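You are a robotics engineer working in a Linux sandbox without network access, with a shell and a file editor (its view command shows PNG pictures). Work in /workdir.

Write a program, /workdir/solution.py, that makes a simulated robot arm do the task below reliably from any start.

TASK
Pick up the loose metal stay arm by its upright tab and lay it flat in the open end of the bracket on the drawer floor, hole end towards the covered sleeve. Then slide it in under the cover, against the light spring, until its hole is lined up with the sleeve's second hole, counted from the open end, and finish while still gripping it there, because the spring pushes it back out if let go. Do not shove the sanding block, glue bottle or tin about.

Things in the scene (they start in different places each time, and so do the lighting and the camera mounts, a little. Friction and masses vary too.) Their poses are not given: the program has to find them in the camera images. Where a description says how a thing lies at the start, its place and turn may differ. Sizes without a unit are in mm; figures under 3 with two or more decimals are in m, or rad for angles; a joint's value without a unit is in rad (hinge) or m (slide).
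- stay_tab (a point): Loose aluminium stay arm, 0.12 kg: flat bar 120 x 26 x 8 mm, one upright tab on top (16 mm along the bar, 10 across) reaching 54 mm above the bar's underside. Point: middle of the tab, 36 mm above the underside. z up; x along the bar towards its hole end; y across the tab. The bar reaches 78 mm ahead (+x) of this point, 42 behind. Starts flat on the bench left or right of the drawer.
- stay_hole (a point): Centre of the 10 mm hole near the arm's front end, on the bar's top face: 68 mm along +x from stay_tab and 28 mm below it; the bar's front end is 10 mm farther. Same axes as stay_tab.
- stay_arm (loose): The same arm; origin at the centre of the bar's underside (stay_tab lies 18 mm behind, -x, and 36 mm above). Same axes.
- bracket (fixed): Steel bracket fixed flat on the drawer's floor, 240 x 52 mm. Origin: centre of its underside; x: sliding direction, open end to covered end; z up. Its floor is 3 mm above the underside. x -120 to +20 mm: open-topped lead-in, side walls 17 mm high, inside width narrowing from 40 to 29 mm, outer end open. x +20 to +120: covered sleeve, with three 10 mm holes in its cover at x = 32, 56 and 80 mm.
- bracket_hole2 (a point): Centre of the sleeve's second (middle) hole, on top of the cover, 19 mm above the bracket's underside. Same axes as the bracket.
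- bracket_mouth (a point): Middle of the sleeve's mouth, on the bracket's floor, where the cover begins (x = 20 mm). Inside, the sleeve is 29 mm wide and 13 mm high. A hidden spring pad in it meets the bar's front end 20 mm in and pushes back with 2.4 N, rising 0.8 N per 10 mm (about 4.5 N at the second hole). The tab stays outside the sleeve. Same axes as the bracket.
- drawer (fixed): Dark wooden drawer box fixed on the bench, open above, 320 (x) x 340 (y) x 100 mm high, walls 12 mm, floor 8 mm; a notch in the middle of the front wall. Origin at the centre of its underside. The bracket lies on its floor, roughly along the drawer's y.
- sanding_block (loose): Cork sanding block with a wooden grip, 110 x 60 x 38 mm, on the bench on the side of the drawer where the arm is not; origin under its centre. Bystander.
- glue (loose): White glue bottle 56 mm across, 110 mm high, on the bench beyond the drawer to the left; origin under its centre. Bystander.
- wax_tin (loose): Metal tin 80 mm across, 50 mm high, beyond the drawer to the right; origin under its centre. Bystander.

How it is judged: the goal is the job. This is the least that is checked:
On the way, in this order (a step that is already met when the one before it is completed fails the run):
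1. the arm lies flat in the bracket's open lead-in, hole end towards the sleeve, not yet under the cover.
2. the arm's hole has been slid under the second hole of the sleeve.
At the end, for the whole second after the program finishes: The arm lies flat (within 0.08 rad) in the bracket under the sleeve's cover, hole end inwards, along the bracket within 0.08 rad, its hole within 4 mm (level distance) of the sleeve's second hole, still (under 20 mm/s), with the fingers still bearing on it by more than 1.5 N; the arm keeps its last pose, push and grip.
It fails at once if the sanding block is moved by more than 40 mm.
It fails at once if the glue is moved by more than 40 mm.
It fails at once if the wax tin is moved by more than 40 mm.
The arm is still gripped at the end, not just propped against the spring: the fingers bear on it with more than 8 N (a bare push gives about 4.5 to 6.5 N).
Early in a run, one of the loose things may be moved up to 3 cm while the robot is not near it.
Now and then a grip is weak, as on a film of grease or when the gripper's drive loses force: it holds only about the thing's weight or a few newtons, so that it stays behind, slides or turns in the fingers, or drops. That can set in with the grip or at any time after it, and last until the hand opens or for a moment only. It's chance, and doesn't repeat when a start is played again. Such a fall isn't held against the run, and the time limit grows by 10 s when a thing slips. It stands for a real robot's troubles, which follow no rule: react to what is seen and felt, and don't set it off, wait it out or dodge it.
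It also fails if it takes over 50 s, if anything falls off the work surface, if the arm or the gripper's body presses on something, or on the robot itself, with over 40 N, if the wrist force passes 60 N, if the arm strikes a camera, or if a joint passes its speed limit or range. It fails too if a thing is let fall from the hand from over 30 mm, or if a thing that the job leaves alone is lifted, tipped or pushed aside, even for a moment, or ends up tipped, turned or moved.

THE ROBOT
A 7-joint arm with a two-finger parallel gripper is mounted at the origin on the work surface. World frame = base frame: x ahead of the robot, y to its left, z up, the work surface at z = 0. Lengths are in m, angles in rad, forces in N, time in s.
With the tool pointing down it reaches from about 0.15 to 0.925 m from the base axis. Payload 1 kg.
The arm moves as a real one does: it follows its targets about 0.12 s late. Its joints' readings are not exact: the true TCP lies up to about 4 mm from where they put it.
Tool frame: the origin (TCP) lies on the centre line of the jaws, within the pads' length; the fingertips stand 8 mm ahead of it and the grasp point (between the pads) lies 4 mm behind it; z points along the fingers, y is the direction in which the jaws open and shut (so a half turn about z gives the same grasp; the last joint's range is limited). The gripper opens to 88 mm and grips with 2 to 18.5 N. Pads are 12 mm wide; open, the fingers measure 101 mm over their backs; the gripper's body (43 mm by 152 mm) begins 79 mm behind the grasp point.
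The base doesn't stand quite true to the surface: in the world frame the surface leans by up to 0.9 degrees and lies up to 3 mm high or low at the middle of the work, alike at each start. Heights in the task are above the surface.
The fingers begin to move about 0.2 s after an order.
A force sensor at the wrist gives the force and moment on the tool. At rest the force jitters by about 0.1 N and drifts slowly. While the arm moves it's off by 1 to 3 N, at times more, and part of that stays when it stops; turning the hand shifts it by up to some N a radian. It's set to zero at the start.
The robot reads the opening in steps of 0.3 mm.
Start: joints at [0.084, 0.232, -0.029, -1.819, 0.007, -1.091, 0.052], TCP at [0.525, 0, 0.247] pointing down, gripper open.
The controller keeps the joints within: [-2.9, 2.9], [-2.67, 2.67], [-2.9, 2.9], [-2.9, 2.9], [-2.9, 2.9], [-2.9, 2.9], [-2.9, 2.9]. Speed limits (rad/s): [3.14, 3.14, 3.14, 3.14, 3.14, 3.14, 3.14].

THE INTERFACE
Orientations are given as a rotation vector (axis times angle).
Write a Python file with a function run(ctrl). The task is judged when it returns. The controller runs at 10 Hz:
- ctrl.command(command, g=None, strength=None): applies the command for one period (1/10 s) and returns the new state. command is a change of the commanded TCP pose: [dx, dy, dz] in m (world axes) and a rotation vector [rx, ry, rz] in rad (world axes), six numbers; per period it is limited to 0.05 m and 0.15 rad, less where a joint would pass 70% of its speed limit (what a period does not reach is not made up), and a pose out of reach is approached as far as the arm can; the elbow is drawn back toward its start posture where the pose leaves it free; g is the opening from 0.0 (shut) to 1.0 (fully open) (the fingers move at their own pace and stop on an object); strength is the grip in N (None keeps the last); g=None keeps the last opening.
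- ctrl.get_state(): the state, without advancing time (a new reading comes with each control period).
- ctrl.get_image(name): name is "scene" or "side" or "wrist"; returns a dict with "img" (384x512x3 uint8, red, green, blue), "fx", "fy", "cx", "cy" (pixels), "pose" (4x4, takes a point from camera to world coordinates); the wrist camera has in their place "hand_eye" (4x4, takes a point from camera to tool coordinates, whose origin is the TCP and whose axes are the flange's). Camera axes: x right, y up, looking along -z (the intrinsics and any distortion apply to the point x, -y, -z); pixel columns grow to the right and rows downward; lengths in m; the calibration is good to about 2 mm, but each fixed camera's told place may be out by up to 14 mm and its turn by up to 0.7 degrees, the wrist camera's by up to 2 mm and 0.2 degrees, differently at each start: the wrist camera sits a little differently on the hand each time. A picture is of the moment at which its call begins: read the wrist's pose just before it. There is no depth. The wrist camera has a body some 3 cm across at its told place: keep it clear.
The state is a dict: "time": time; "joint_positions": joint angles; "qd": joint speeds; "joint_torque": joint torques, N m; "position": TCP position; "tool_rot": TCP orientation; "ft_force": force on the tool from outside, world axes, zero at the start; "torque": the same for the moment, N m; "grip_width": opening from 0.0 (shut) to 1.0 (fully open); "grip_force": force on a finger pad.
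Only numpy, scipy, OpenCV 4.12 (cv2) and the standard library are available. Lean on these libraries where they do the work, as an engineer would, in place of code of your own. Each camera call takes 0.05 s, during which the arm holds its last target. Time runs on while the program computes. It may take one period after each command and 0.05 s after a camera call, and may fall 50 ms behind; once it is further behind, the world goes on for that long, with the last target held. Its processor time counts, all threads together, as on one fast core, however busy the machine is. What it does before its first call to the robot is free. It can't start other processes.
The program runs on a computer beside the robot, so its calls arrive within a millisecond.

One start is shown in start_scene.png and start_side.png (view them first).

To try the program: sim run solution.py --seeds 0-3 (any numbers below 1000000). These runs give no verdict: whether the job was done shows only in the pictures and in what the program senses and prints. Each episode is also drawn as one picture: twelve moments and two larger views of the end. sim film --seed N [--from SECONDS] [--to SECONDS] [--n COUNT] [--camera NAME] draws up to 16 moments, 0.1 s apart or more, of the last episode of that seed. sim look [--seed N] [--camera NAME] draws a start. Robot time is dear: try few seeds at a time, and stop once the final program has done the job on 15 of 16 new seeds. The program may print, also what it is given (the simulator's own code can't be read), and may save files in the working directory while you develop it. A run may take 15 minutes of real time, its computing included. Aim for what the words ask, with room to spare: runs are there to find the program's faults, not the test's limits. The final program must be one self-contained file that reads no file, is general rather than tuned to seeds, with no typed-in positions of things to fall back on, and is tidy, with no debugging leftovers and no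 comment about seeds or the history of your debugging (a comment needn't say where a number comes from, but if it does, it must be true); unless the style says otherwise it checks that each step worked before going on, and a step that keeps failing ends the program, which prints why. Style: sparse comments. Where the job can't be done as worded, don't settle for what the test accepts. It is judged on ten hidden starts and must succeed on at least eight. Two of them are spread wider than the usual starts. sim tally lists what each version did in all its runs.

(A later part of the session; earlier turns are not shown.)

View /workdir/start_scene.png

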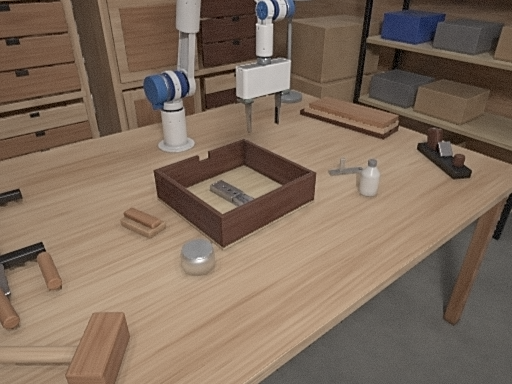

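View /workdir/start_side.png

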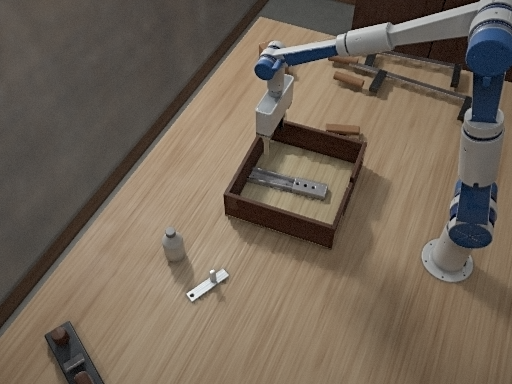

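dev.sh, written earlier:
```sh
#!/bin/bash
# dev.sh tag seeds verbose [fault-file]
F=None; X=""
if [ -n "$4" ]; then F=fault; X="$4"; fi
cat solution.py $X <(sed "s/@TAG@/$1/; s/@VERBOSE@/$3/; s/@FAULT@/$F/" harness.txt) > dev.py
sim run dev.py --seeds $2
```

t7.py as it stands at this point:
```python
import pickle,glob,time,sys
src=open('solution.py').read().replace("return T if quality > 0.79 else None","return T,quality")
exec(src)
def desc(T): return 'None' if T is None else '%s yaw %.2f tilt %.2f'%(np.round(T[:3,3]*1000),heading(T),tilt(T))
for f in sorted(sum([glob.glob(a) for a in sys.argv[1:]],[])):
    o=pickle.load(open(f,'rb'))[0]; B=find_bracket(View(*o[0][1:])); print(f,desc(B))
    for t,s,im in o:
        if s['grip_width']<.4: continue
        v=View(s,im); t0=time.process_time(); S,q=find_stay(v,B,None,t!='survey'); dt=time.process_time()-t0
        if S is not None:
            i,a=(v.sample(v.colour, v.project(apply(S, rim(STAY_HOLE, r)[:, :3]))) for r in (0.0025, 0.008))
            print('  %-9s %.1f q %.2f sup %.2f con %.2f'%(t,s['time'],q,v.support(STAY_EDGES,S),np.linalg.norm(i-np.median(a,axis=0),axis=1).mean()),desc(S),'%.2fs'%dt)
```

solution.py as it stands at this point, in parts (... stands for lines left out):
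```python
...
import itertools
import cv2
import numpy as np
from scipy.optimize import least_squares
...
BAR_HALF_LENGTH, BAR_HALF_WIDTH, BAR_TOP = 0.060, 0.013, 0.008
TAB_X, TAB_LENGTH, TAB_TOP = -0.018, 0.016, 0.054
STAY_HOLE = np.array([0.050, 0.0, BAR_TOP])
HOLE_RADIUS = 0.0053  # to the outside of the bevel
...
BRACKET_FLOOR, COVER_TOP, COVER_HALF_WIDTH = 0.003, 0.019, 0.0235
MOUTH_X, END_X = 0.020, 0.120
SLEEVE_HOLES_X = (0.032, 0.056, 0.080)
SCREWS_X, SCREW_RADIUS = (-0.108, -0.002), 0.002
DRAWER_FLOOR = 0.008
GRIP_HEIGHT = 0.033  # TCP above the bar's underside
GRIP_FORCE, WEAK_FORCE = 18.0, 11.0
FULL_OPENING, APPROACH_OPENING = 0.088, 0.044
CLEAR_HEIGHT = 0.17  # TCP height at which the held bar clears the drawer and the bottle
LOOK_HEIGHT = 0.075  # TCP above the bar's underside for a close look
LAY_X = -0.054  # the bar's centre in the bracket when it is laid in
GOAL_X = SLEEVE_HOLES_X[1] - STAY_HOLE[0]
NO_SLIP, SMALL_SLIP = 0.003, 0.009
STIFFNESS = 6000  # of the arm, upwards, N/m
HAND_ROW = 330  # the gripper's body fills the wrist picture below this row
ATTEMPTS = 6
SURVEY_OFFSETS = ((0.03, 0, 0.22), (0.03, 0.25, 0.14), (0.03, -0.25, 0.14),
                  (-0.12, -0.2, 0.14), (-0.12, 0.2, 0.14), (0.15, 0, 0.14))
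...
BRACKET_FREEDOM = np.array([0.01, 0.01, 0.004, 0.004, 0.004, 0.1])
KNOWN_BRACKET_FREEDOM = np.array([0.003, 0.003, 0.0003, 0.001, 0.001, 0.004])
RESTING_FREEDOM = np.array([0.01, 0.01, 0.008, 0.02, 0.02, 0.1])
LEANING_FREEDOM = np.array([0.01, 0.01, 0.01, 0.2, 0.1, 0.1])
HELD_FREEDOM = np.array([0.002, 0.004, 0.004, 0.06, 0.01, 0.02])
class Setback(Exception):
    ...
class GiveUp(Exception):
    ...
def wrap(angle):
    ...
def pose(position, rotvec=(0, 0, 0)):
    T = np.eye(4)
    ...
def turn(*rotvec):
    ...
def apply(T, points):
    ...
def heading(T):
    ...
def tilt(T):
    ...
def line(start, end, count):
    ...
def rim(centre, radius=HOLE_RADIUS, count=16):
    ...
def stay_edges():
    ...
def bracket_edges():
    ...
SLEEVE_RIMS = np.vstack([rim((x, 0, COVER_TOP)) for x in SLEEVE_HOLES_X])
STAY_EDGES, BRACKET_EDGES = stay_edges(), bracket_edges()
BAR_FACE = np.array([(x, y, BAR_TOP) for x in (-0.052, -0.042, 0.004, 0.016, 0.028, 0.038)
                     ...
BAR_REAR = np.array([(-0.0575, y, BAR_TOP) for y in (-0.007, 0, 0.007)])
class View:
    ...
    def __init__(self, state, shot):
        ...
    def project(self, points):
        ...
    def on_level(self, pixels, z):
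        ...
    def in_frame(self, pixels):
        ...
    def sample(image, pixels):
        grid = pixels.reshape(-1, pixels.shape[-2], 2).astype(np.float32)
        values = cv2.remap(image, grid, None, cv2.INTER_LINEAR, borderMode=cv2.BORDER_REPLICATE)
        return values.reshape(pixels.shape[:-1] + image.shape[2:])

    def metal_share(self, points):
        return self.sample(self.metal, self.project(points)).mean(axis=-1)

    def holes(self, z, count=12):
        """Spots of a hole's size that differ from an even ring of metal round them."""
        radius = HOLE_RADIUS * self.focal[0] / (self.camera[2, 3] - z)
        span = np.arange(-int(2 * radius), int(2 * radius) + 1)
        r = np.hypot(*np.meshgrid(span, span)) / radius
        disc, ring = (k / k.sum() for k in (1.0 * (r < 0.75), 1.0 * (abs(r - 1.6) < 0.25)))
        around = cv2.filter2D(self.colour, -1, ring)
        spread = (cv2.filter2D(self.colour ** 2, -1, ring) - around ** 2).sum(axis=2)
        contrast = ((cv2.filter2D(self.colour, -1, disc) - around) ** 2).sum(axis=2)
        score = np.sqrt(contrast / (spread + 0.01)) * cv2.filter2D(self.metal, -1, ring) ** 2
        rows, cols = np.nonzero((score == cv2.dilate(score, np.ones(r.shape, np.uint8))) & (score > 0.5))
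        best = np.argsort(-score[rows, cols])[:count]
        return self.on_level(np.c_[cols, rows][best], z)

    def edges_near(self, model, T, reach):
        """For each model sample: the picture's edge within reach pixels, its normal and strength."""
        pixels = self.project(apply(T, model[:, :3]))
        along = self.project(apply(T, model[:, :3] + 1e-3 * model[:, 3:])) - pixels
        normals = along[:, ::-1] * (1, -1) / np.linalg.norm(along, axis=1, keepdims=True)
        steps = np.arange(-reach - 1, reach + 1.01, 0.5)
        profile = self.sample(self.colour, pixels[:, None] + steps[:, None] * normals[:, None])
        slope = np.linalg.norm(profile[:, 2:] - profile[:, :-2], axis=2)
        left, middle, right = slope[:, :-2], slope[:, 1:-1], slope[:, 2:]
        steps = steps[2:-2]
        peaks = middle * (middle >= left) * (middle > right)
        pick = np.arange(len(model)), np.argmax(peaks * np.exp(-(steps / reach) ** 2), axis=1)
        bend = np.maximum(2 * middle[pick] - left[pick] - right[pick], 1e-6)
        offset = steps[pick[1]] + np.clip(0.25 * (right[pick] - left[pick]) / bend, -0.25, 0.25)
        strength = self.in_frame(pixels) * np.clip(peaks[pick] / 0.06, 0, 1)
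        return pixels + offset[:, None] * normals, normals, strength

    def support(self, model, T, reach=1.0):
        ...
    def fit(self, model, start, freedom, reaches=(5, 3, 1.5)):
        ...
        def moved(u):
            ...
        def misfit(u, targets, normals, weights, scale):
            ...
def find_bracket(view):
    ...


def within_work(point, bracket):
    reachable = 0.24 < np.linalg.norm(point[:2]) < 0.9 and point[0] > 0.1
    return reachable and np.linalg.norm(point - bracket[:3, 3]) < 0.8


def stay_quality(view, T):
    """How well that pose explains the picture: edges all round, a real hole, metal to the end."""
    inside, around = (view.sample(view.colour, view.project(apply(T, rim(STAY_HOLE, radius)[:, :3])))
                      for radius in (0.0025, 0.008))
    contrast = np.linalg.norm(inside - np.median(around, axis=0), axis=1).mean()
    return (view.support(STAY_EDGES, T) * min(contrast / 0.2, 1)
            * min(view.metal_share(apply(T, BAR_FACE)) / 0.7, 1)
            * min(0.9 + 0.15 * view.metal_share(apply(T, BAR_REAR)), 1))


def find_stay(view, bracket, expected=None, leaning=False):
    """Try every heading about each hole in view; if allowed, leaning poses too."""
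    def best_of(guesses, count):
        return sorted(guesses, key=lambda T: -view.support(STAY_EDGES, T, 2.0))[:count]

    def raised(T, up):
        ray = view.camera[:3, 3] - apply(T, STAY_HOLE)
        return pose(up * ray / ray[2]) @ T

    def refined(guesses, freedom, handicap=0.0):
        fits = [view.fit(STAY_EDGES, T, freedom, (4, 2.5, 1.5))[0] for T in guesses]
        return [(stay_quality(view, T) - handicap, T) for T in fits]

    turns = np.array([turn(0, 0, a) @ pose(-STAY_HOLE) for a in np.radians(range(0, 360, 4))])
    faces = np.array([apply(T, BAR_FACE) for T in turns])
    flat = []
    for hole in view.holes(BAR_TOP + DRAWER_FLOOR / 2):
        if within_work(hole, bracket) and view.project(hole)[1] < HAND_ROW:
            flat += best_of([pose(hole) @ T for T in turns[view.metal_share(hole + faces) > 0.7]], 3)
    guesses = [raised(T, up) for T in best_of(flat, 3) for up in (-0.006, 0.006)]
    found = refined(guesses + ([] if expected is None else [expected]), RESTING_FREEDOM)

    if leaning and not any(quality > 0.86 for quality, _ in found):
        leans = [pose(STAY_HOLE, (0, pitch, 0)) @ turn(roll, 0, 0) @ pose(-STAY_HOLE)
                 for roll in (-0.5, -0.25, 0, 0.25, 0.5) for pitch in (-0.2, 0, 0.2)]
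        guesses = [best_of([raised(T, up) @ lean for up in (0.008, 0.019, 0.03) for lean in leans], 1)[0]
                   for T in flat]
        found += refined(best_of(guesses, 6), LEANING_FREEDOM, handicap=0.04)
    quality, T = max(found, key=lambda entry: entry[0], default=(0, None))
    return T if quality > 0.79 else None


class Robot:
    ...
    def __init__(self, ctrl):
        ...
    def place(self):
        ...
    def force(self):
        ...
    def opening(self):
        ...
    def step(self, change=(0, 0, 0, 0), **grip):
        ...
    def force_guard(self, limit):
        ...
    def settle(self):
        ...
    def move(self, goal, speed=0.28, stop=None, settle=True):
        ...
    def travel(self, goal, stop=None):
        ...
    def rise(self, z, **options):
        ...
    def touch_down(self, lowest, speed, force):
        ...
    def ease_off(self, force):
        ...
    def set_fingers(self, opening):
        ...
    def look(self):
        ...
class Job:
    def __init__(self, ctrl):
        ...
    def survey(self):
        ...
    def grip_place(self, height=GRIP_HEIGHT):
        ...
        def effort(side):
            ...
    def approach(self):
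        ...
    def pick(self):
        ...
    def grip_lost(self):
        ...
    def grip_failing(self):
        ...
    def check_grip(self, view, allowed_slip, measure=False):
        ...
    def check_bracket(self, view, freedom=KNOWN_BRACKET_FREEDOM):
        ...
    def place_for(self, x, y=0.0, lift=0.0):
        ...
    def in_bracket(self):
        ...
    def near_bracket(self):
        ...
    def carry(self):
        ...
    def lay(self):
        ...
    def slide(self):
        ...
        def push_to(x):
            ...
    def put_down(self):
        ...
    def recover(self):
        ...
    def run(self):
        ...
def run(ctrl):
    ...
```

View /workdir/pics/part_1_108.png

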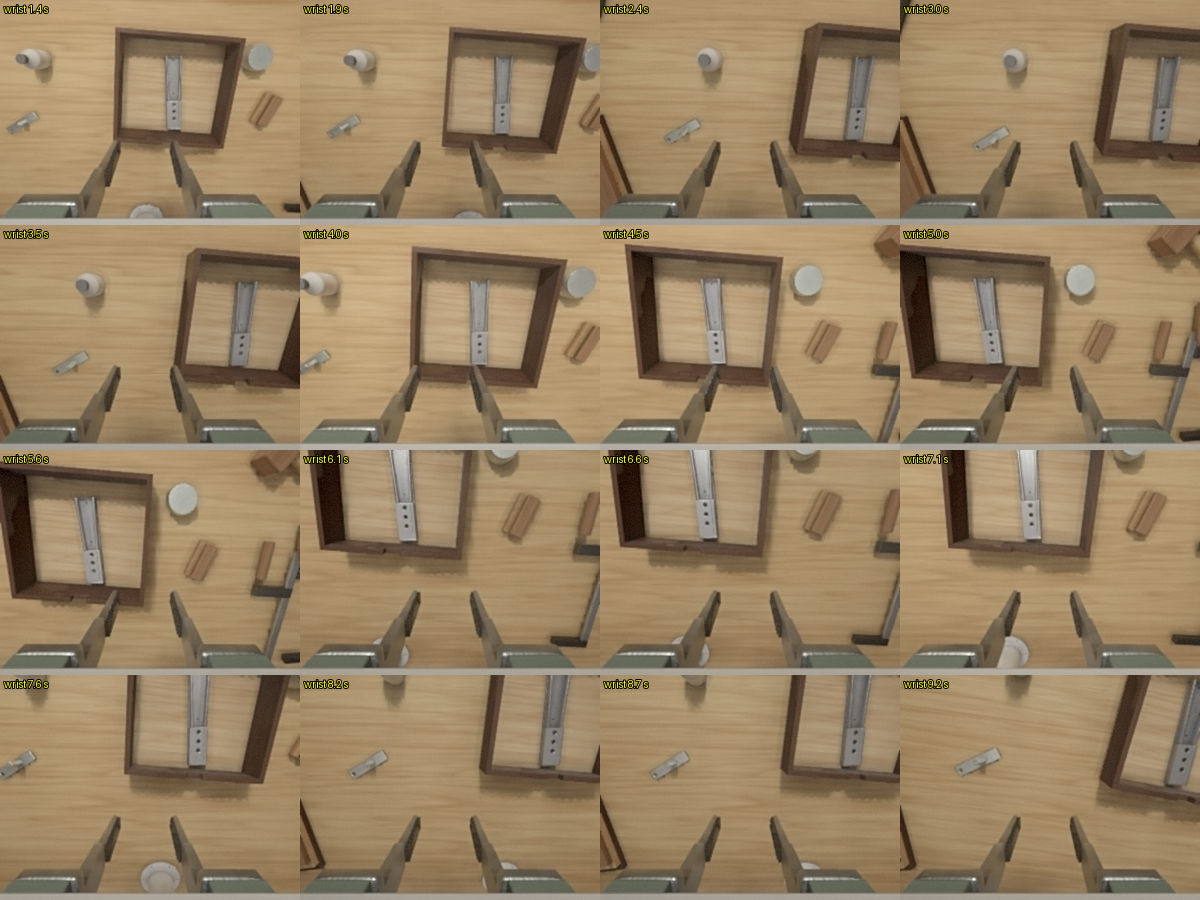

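```bash
cd /workdir; cat > f5.py <<'E'

def fault(s,st,g,strength): return g,strength
def survey(self):
    self.robot.step(g=.5)
    for v in self.viewpoints[:3]: self.robot.travel(v); self.robot.look()
Job.run=survey
E
for s in 101 107-108 115; do ./dev.sh s $s 0 f5.py | grep data; done
cat > t10.py <<'E'
import pickle,glob,sys
src=open('solution.py').read().replace("return T if quality > 0.79 else None","return T,quality")
exec(src)
I=[]
for f in sorted(glob.glob('data/s_*')):
    o=pickle.load(open(f,'rb'))[0]; print(f,[find_bracket(View(*x[1:])) is not None for x in o]); B=find_bracket(View(*o[0][1:]))
    for t,s,im in o:
        v=View(s,im); S,q=find_stay(v,B)
        i=np.ascontiguousarray(im['img'][...,::-1]); 
        for p in v.project(v.holes(.012)): cv2.circle(i,tuple(p.astype(int)),7,(0,255,0))
        I.append(np.vstack([i[:330]]))
        if S is not None: print('  q %.2f sup %.2f face %.2f'%(q,v.support(STAY_EDGES,S),v.metal_share(apply(S,BAR_FACE))),np.round(S[:3,3],3),round(heading(S),2))
        else: print('  none')
cv2.imwrite('m.png',np.vstack([np.hstack(I[k:k+3]) for k in range(0,len(I),3)]))
E
python3 t10.py
```

View /workdir/m.png

```text
    data/s_7712.pkl
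    data/s_99026.pkl
    data/s_82956.pkl
    data/s_97723.pkl
data/s_7712.pkl [True, True, True]
  q 0.56 sup 0.58 face 0.89 [0.708 0.065 0.006] 2.78
  q 0.68 sup 0.68 face 1.00 [0.61  0.055 0.003] 0.01
  q 1.00 sup 1.00 face 1.00 [ 0.525 -0.431  0.003] 2.3
data/s_82956.pkl [True, True, True]
  q 0.50 sup 0.55 face 0.77 [ 0.437 -0.104 -0.012] 0.33
  q 0.46 sup 0.52 face 0.77 [ 0.431 -0.087 -0.008] -0.27
  q 0.58 sup 0.58 face 1.00 [ 0.543 -0.083  0.011] 3.12
data/s_97723.pkl [True, True, True]
  q 0.73 sup 0.73 face 1.00 [ 0.561 -0.424  0.   ] 1.58
  q 0.60 sup 0.60 face 1.00 [0.514 0.042 0.001] -2.93
  q 0.96 sup 0.96 face 1.00 [ 0.546 -0.444 -0.003] 1.57
data/s_99026.pkl [True, True, True]
  q 0.72 sup 0.72 face 1.00 [ 0.405 -0.142  0.004] 0.26
  q 0.71 sup 0.71 face 1.00 [ 0.391 -0.124 -0.001] 0.41
  q 0.94 sup 0.94 face 1.00 [ 0.434 -0.478  0.002] 1.48
```

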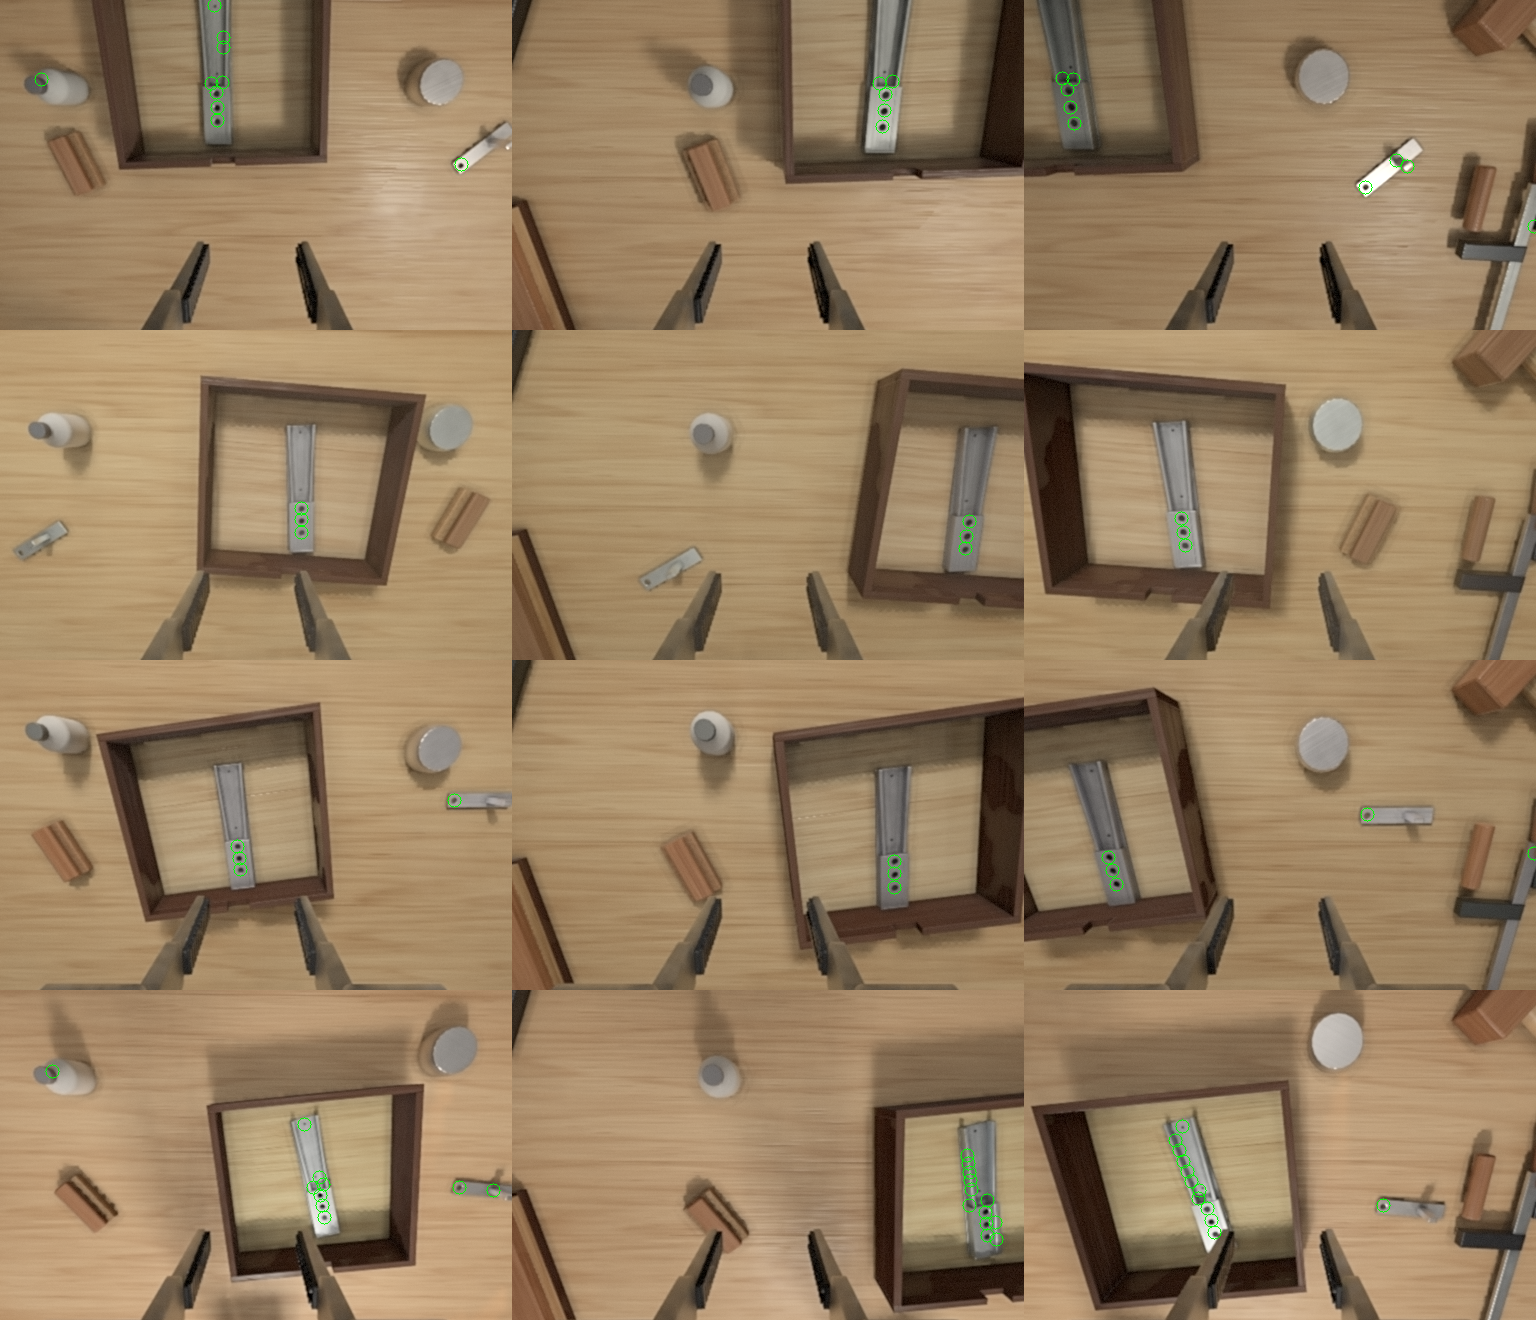

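```bash
cd /workdir; cp solution.py v10.py; python3 - <<'E'
s=open('solution.py').read()
def rep(a,b):
    global s
    assert s.count(a)==1,a
    s=s.replace(a,b)
rep("def holes(self, z, count=12):","def holes(self, z, count=16):")
rep("(score > 0.5))","(score > 0.25))")
rep('''    def edges_near(''','''    def bar_ends(self, z):
        """Where the hole would be at either end of each metal patch about the bar's size."""
        spots = []
        for outline in cv2.findContours(np.uint8(self.metal > 0.5), cv2.RETR_EXTERNAL, cv2.CHAIN_APPROX_NONE)[0]:
            points = self.on_level(outline[:, 0], z)[:, :2]
            corners = cv2.boxPoints(cv2.minAreaRect(np.float32(1000 * points))) / 1000
            width, length = sorted(np.diff(corners[:3], axis=0), key=np.linalg.norm)
            if 0.1 < np.linalg.norm(length) < 0.135 and 0.018 < np.linalg.norm(width) < 0.04:
                to_hole = length * STAY_HOLE[0] / np.linalg.norm(length)
                spots += [np.r_[corners.mean(axis=0) + s * to_hole, z] for s in (1, -1)]
        return spots

    def edges_near(''')
rep('''    flat = []
    for hole in view.holes(BAR_TOP + DRAWER_FLOOR / 2):
''','''    level, flat = BAR_TOP + DRAWER_FLOOR / 2, []
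    for hole in [*view.holes(level), *view.bar_ends(level)]:
''')
rep('''    guesses = [raised(T, up) for T in best_of(flat, 3) for up in (-0.006, 0.006)]
''','''    flat.sort(key=lambda T: -stay_quality(view, T, 2.0))
    guesses = [raised(T, up) for T in flat[:3] for up in (-0.006, 0.006)]
''')
rep("def stay_quality(view, T):","def stay_quality(view, T, reach=1.0):")
rep("view.support(STAY_EDGES, T) * min(contrast / 0.2, 1)","view.support(STAY_EDGES, T, reach) * min(contrast / 0.15, 1)")
rep("for T in flat]","for T in flat[:20]]")
rep("each hole in view;","each possible hole;")
open('solution.py','w').write(s)
E
OMP_NUM_THREADS=1 python3 t7.py 'data/s_*'
cat > t11.py <<'E'
import pickle,glob,time,numpy as np
import solution as N, v10 as O
n=0;mx=0
for f in sorted(glob.glob('data/[abdeghis]_*')):
    o=pickle.load(open(f,'rb'))[0]; B=N.find_bracket(N.View(*o[0][1:]))
    for t,s,im in o:
        a,b=O.View(s,im),N.View(s,im)
        if t in('survey','carry'):
            p,q=O.find_bracket(a),N.find_bracket(b)
            if (p is None)!=(q is None) or (p is not None and np.abs(p-q)[:3,3].max()>.002): print('BR',f,t,s['time'],p is None or p[:3,3],q is None or q[:3,3])
        if s['grip_width']<.4: continue
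        p=O.find_stay(a,B,None,t!='survey'); t0=time.process_time(); q=N.find_stay(b,B,None,t!='survey'); mx=max(mx,time.process_time()-t0); n+=1
        if (p is None)!=(q is None) or (p is not None and np.abs(p-q)[:3,3].max()>.003): print(f,t,round(s['time'],1),*[None if T is None else (np.round(T[:3,3],3),round(N.heading(T),2),round(N.stay_quality(b,T),2)) for T in(p,q)])
print(n,mx)
E
OMP_NUM_THREADS=1 python3 t11.py
```

```text
data/s_7712.pkl [677.  72.  13.] yaw 3.14 tilt 0.00
  survey    1.4 q 0.62 sup 0.62 con 0.24 [711.  76.  22.] yaw -2.88 tilt 0.01 0.09s
  survey    2.9 q 0.68 sup 0.68 con 0.47 [610.  55.   3.] yaw 0.01 tilt 0.02 0.13s
  survey    5.3 q 1.00 sup 1.00 con 1.33 [ 525. -431.    3.] yaw 2.30 tilt 0.01 0.11s
data/s_82956.pkl [523. -82.   9.] yaw -3.10 tilt 0.00
  survey    1.4 q 0.90 sup 0.90 con 0.18 [422. 435.  10.] yaw 2.10 tilt 0.02 0.06s
  survey    2.9 q 0.98 sup 0.98 con 0.26 [397. 426.   9.] yaw 2.10 tilt 0.01 0.10s
  survey    5.3 q 0.62 sup 0.62 con 0.23 [557. -77.   1.] yaw 2.96 tilt 0.02 0.11s
data/s_97723.pkl [507.  42.   8.] yaw -3.04 tilt 0.00
  survey    1.4 q 0.73 sup 0.73 con 0.42 [ 561. -424.    0.] yaw 1.58 tilt 0.02 0.06s
  survey    2.9 q 0.60 sup 0.60 con 0.58 [514.  42.   1.] yaw -2.93 tilt 0.03 0.11s
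  survey    5.3 q 0.96 sup 0.96 con 0.44 [ 546. -444.   -3.] yaw 1.57 tilt 0.01 0.10s
data/s_99026.pkl [ 468. -114.    7.] yaw -2.90 tilt 0.00
  survey    1.4 q 0.72 sup 0.72 con 0.18 [ 408. -140.   10.] yaw 0.26 tilt 0.03 0.10s
  survey    2.9 q 0.71 sup 0.71 con 0.34 [ 391. -124.   -1.] yaw 0.41 tilt 0.02 0.16s
  survey    5.3 q 0.94 sup 0.94 con 0.54 [ 434. -478.    2.] yaw 1.48 tilt 0.01 0.13s
data/g_82007.pkl survey 30.3 (array([ 0.471,  0.034, -0.01 ]), np.float64(-0.61), np.float32(0.81)) None
data/g_82007.pkl survey 40.8 None (array([0.567, 0.005, 0.038]), np.float64(2.93), np.float32(0.84))
data/g_82007.pkl survey 49.5 None (array([0.567, 0.005, 0.038]), np.float64(2.93), np.float32(0.88))
data/s_82956.pkl survey 1.4 None (array([0.422, 0.435, 0.01 ]), np.float64(2.1), np.float32(0.9))
data/s_82956.pkl survey 2.9 None (array([0.397, 0.426, 0.009]), np.float64(2.1), np.float32(0.98))
149 0.3255485560000011
```

```bash
cd /workdir; sim run solution.py --seeds 200-207 | grep -v -e drawn -e printed:
```

```text
seed 200: ran (17.47 s, 0.17 s of it while the program computed)
  peaks (forces smoothed over 0.04 s; joint_speed as a share of its limit): {'wrist_N': 4.82, 'joint_speed': 0.3}
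    Done: the holes are 0.4 mm apart, grip 18 N
seed 201: ran (17.31 s, 0.31 s of it while the program computed)
  peaks (forces smoothed over 0.04 s; joint_speed as a share of its limit): {'wrist_N': 4.87, 'joint_speed': 0.5}
    Done: the holes are 0.8 mm apart, grip 18 N
seed 202: ran (17.92 s, 0.27 s of it while the program computed)
  peaks (forces smoothed over 0.04 s; joint_speed as a share of its limit): {'wrist_N': 4.82, 'joint_speed': 0.44}
    Done: the holes are 0.8 mm apart, grip 18 N
seed 203: ran (24.22 s, 0.42 s of it while the program computed)
  peaks (forces smoothed over 0.04 s; joint_speed as a share of its limit): {'wrist_N': 5.23, 'joint_speed': 0.51}
    Attempt 1 at 8.5 s: the grip is weak
    Done: the holes are 1.1 mm apart, grip 18 N
seed 204: ran (17.74 s, 0.14 s of it while the program computed)
  peaks (forces smoothed over 0.04 s; joint_speed as a share of its limit): {'wrist_N': 5.0, 'joint_speed': 0.52}
    Done: the holes are 0.8 mm apart, grip 18 N
seed 205: ran (18.34 s, 0.14 s of it while the program computed)
  peaks (forces smoothed over 0.04 s; joint_speed as a share of its limit): {'wrist_N': 4.91, 'joint_speed': 0.47}
    Done: the holes are 0.7 mm apart, grip 18 N
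seed 206: ran (18.54 s, 0.19 s of it while the program computed)
  peaks (forces smoothed over 0.04 s; joint_speed as a share of its limit): {'wrist_N': 4.56, 'joint_speed': 0.26}
    Done: the holes are 0.7 mm apart, grip 18 N
seed 207: ran (18.33 s, 0.13 s of it while the program computed)
  peaks (forces smoothed over 0.04 s; joint_speed as a share of its limit): {'wrist_N': 5.69, 'joint_speed': 0.52}
    Done: the holes are 0.9 mm apart, grip 18 N
8 run
```

```bash
cd /workdir; sim run solution.py --seeds 208-215 | grep -v -e drawn -e printed:; python3 - <<'E'
import cv2,glob,numpy as np
I=[]
for s in range(200,216):
    im=cv2.imread(glob.glob(f'pics/film_*_{s}.png')[0]); c=cv2.resize(im[860:1060,0:560],(448,160)); cv2.putText(c,str(s),(5,20),0,.7,(0,255,0),2)
    I.append(np.vstack([c,cv2.resize(np.hstack([im[:225,:300],im[450:675,900:1200]]),(448,168))]))
cv2.imwrite('m0.png',np.vstack([np.hstack(I[k:k+4]) for k in range(0,16,4)]))
E
sim tally | tail -2
```

View /workdir/m0.png

```text
seed 208: ran (18.61 s, 0.31 s of it while the program computed)
  peaks (forces smoothed over 0.04 s; joint_speed as a share of its limit): {'wrist_N': 5.05, 'joint_speed': 0.54}
    Done: the holes are 0.8 mm apart, grip 18 N
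seed 209: ran (18.07 s, 0.12 s of it while the program computed)
  peaks (forces smoothed over 0.04 s; joint_speed as a share of its limit): {'wrist_N': 5.94, 'joint_speed': 0.53}
    Done: the holes are 0.7 mm apart, grip 18 N
seed 210: ran (23.36 s, 0.26 s of it while the program computed)
  peaks (forces smoothed over 0.04 s; joint_speed as a share of its limit): {'wrist_N': 4.8, 'joint_speed': 0.37}
    Attempt 1 at 7.7 s: the grip is weak
    Done: the holes are 0.6 mm apart, grip 18 N
seed 211: ran (17.59 s, 0.19 s of it while the program computed)
  peaks (forces smoothed over 0.04 s; joint_speed as a share of its limit): {'wrist_N': 4.99, 'joint_speed': 0.49}
    Done: the holes are 0.8 mm apart, grip 18 N
seed 212: ran (17.95 s, 0.25 s of it while the program computed)
  peaks (forces smoothed over 0.04 s; joint_speed as a share of its limit): {'wrist_N': 4.49, 'joint_speed': 0.42}
    Done: the holes are 1.3 mm apart, grip 18 N
seed 213: ran (17.72 s, 0.22 s of it while the program computed)
  peaks (forces smoothed over 0.04 s; joint_speed as a share of its limit): {'wrist_N': 6.14, 'joint_speed': 0.28}
    Done: the holes are 0.9 mm apart, grip 18 N
seed 214: ran (24.12 s, 0.42 s of it while the program computed)
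  peaks (forces smoothed over 0.04 s; joint_speed as a share of its limit): {'wrist_N': 4.88, 'joint_speed': 0.53}
    Attempt 1 at 8.5 s: the tab isn't between the fingers
    Done: the holes are 0.6 mm apart, grip 18 N
seed 215: ran (22.76 s, 0.31 s of it while the program computed)
  peaks (forces smoothed over 0.04 s; joint_speed as a share of its limit): {'wrist_N': 4.9, 'joint_speed': 0.26}
    Attempt 1 at 7.4 s: the grip is weak
    Done: the holes are 1.3 mm apart, grip 18 N
8 run
version 11, dev.py: 4 runs, on seeds 101,107-108,115; peak wrist force 1 N, highest fall 0 mm, largest shift of a thing to be left alone 0 mm
version 12, solution.py as it stands: 16 runs, on seeds 200-215; peak wrist force 6 N, highest fall 92 mm, largest shift of a thing to be left alone 0 mm
```

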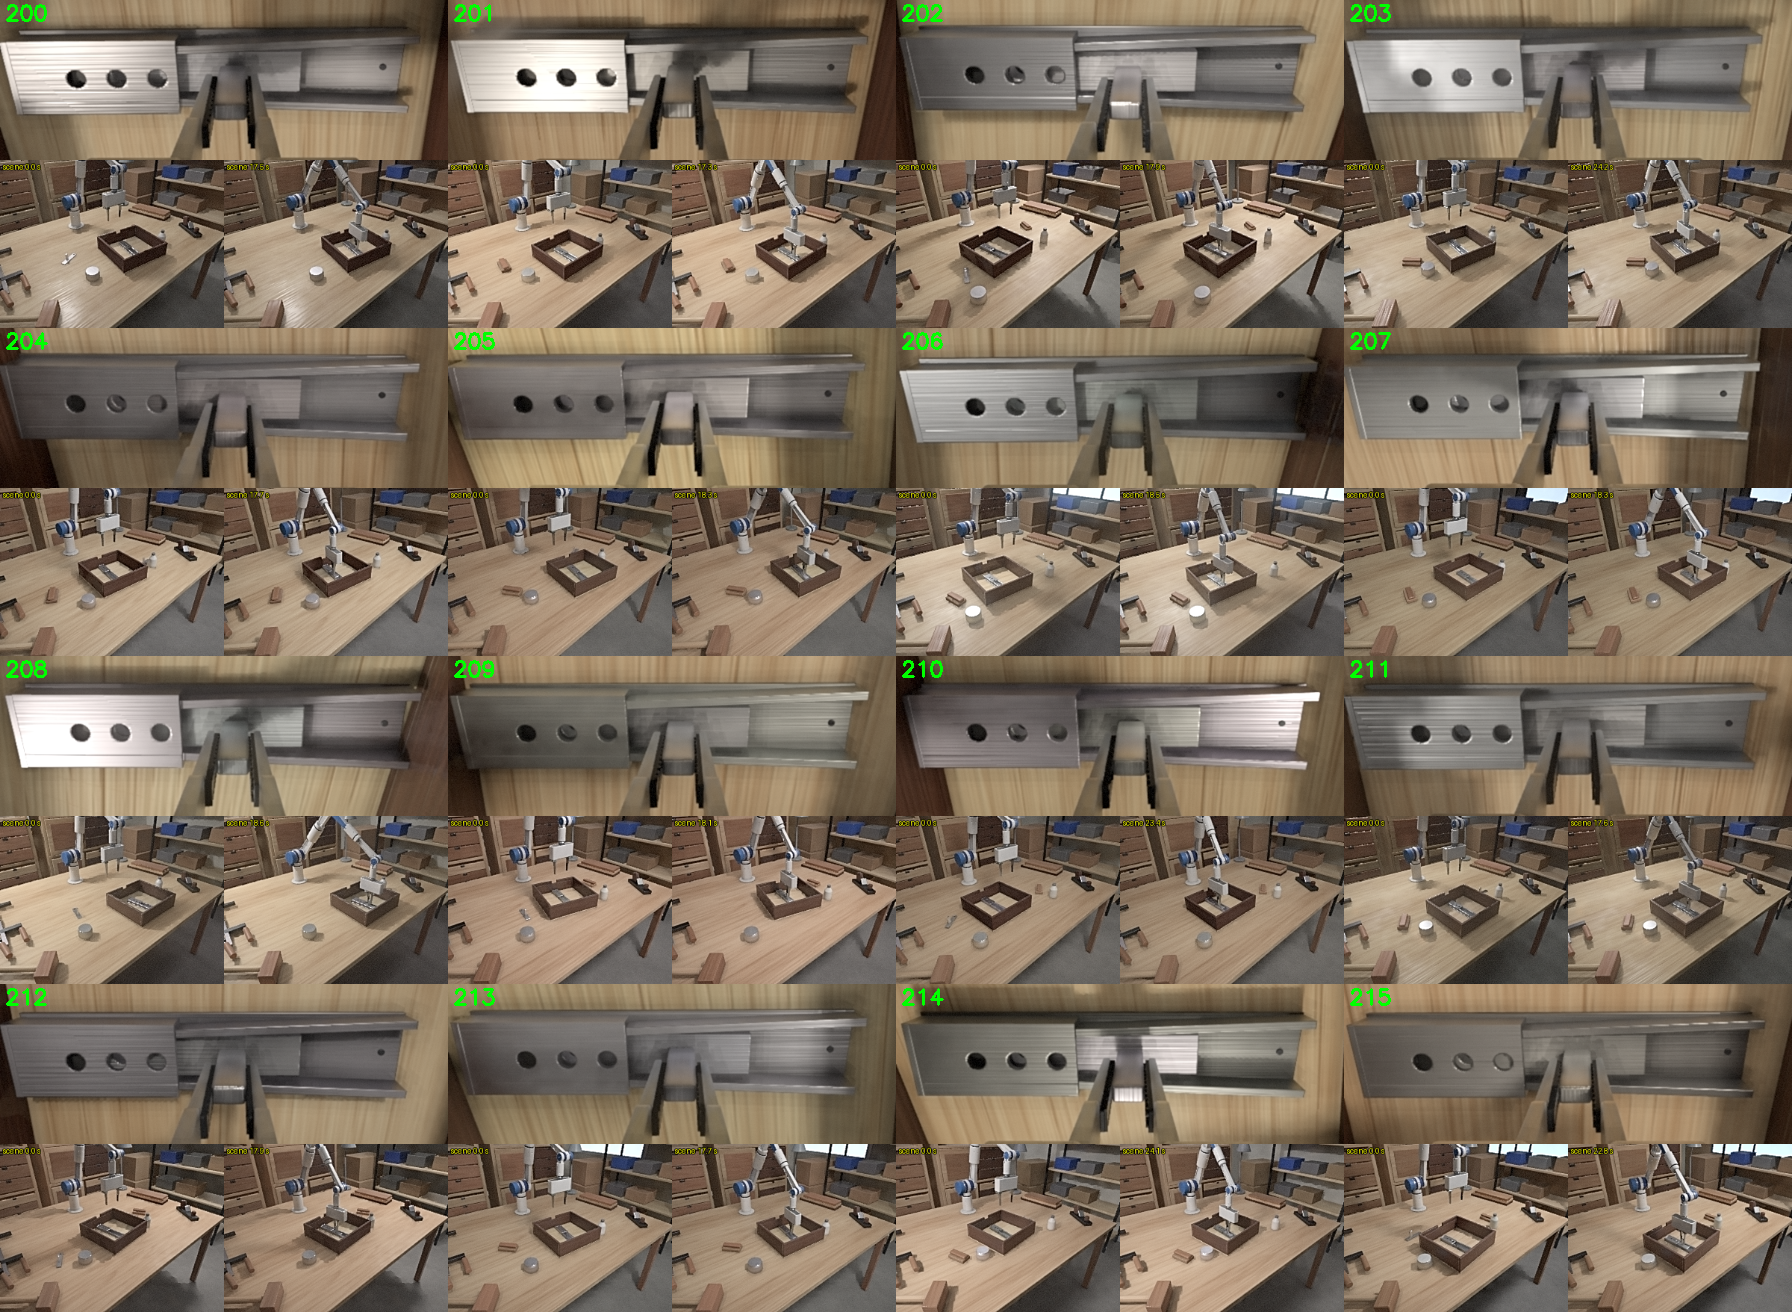

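```bash
cd /workdir; sim film --seed 214 --from 7.4 --to 10.4 --n 16 --camera wrist; sim film --seed 203 --from 7.6 --to 12.1 --n 16 --camera wrist; python3 -c "
import cv2,glob,numpy as np
cv2.imwrite('m.png',np.vstack([cv2.imread(glob.glob(f'pics/part_*_{s}.png')[0]) for s in (214,203)]))"
```

View /workdir/m.png

```text
picture: /workdir/pics/part_2_214.png
picture: /workdir/pics/part_3_203.png
```

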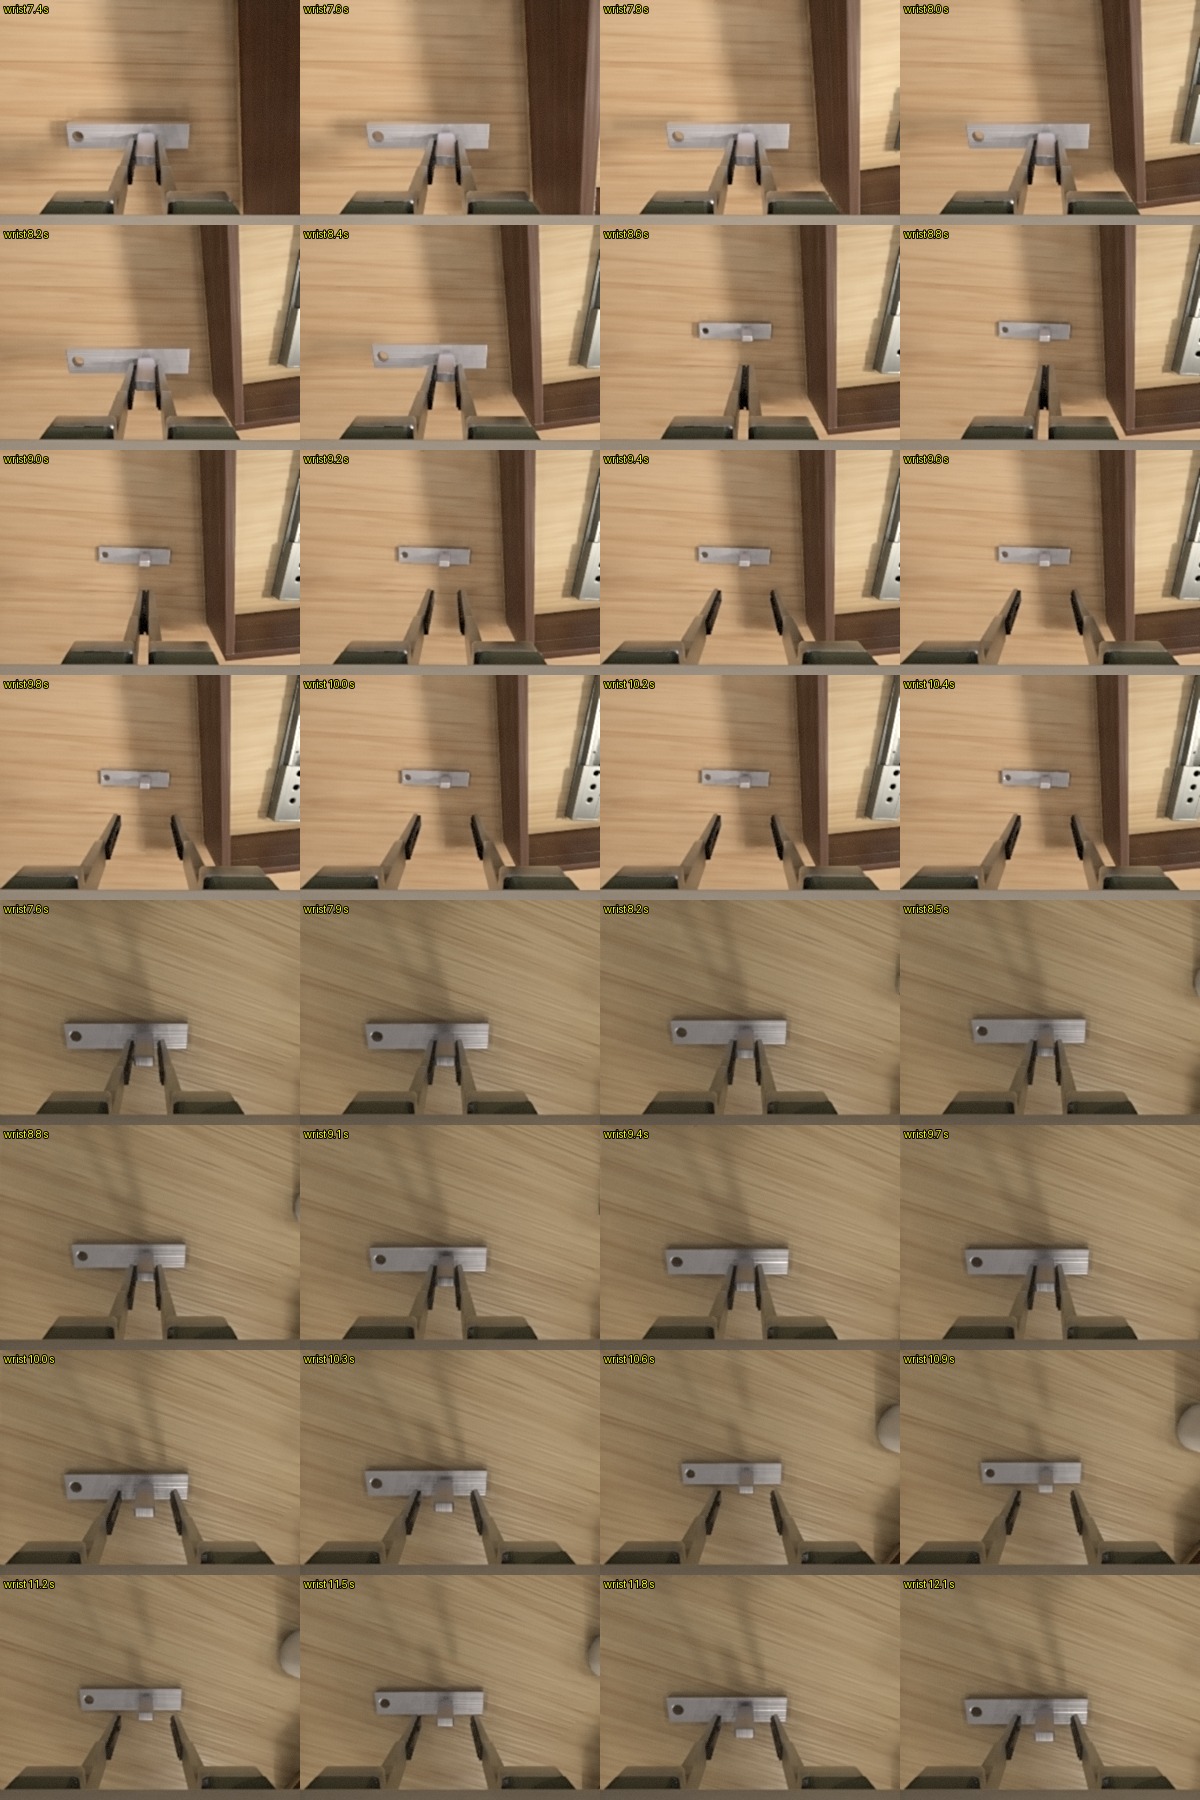

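```bash
cd /workdir; rm -rf data __pycache__ t[0-9]*.py f[0-9].py m*.png mont.py lg.py vis.py v10.py dev.py dev.sh harness.txt proto.py collect.py; ls; grep -n -i -E "seed|open\(|pickle|debug" solution.py; sim tally | tail -1
```

```text
pics
solution.py
start_scene.png
start_side.png
version 12, solution.py as it stands: 16 runs, on seeds 200-215; peak wrist force 6 N, highest fall 92 mm, largest shift of a thing to be left alone 0 mm
```

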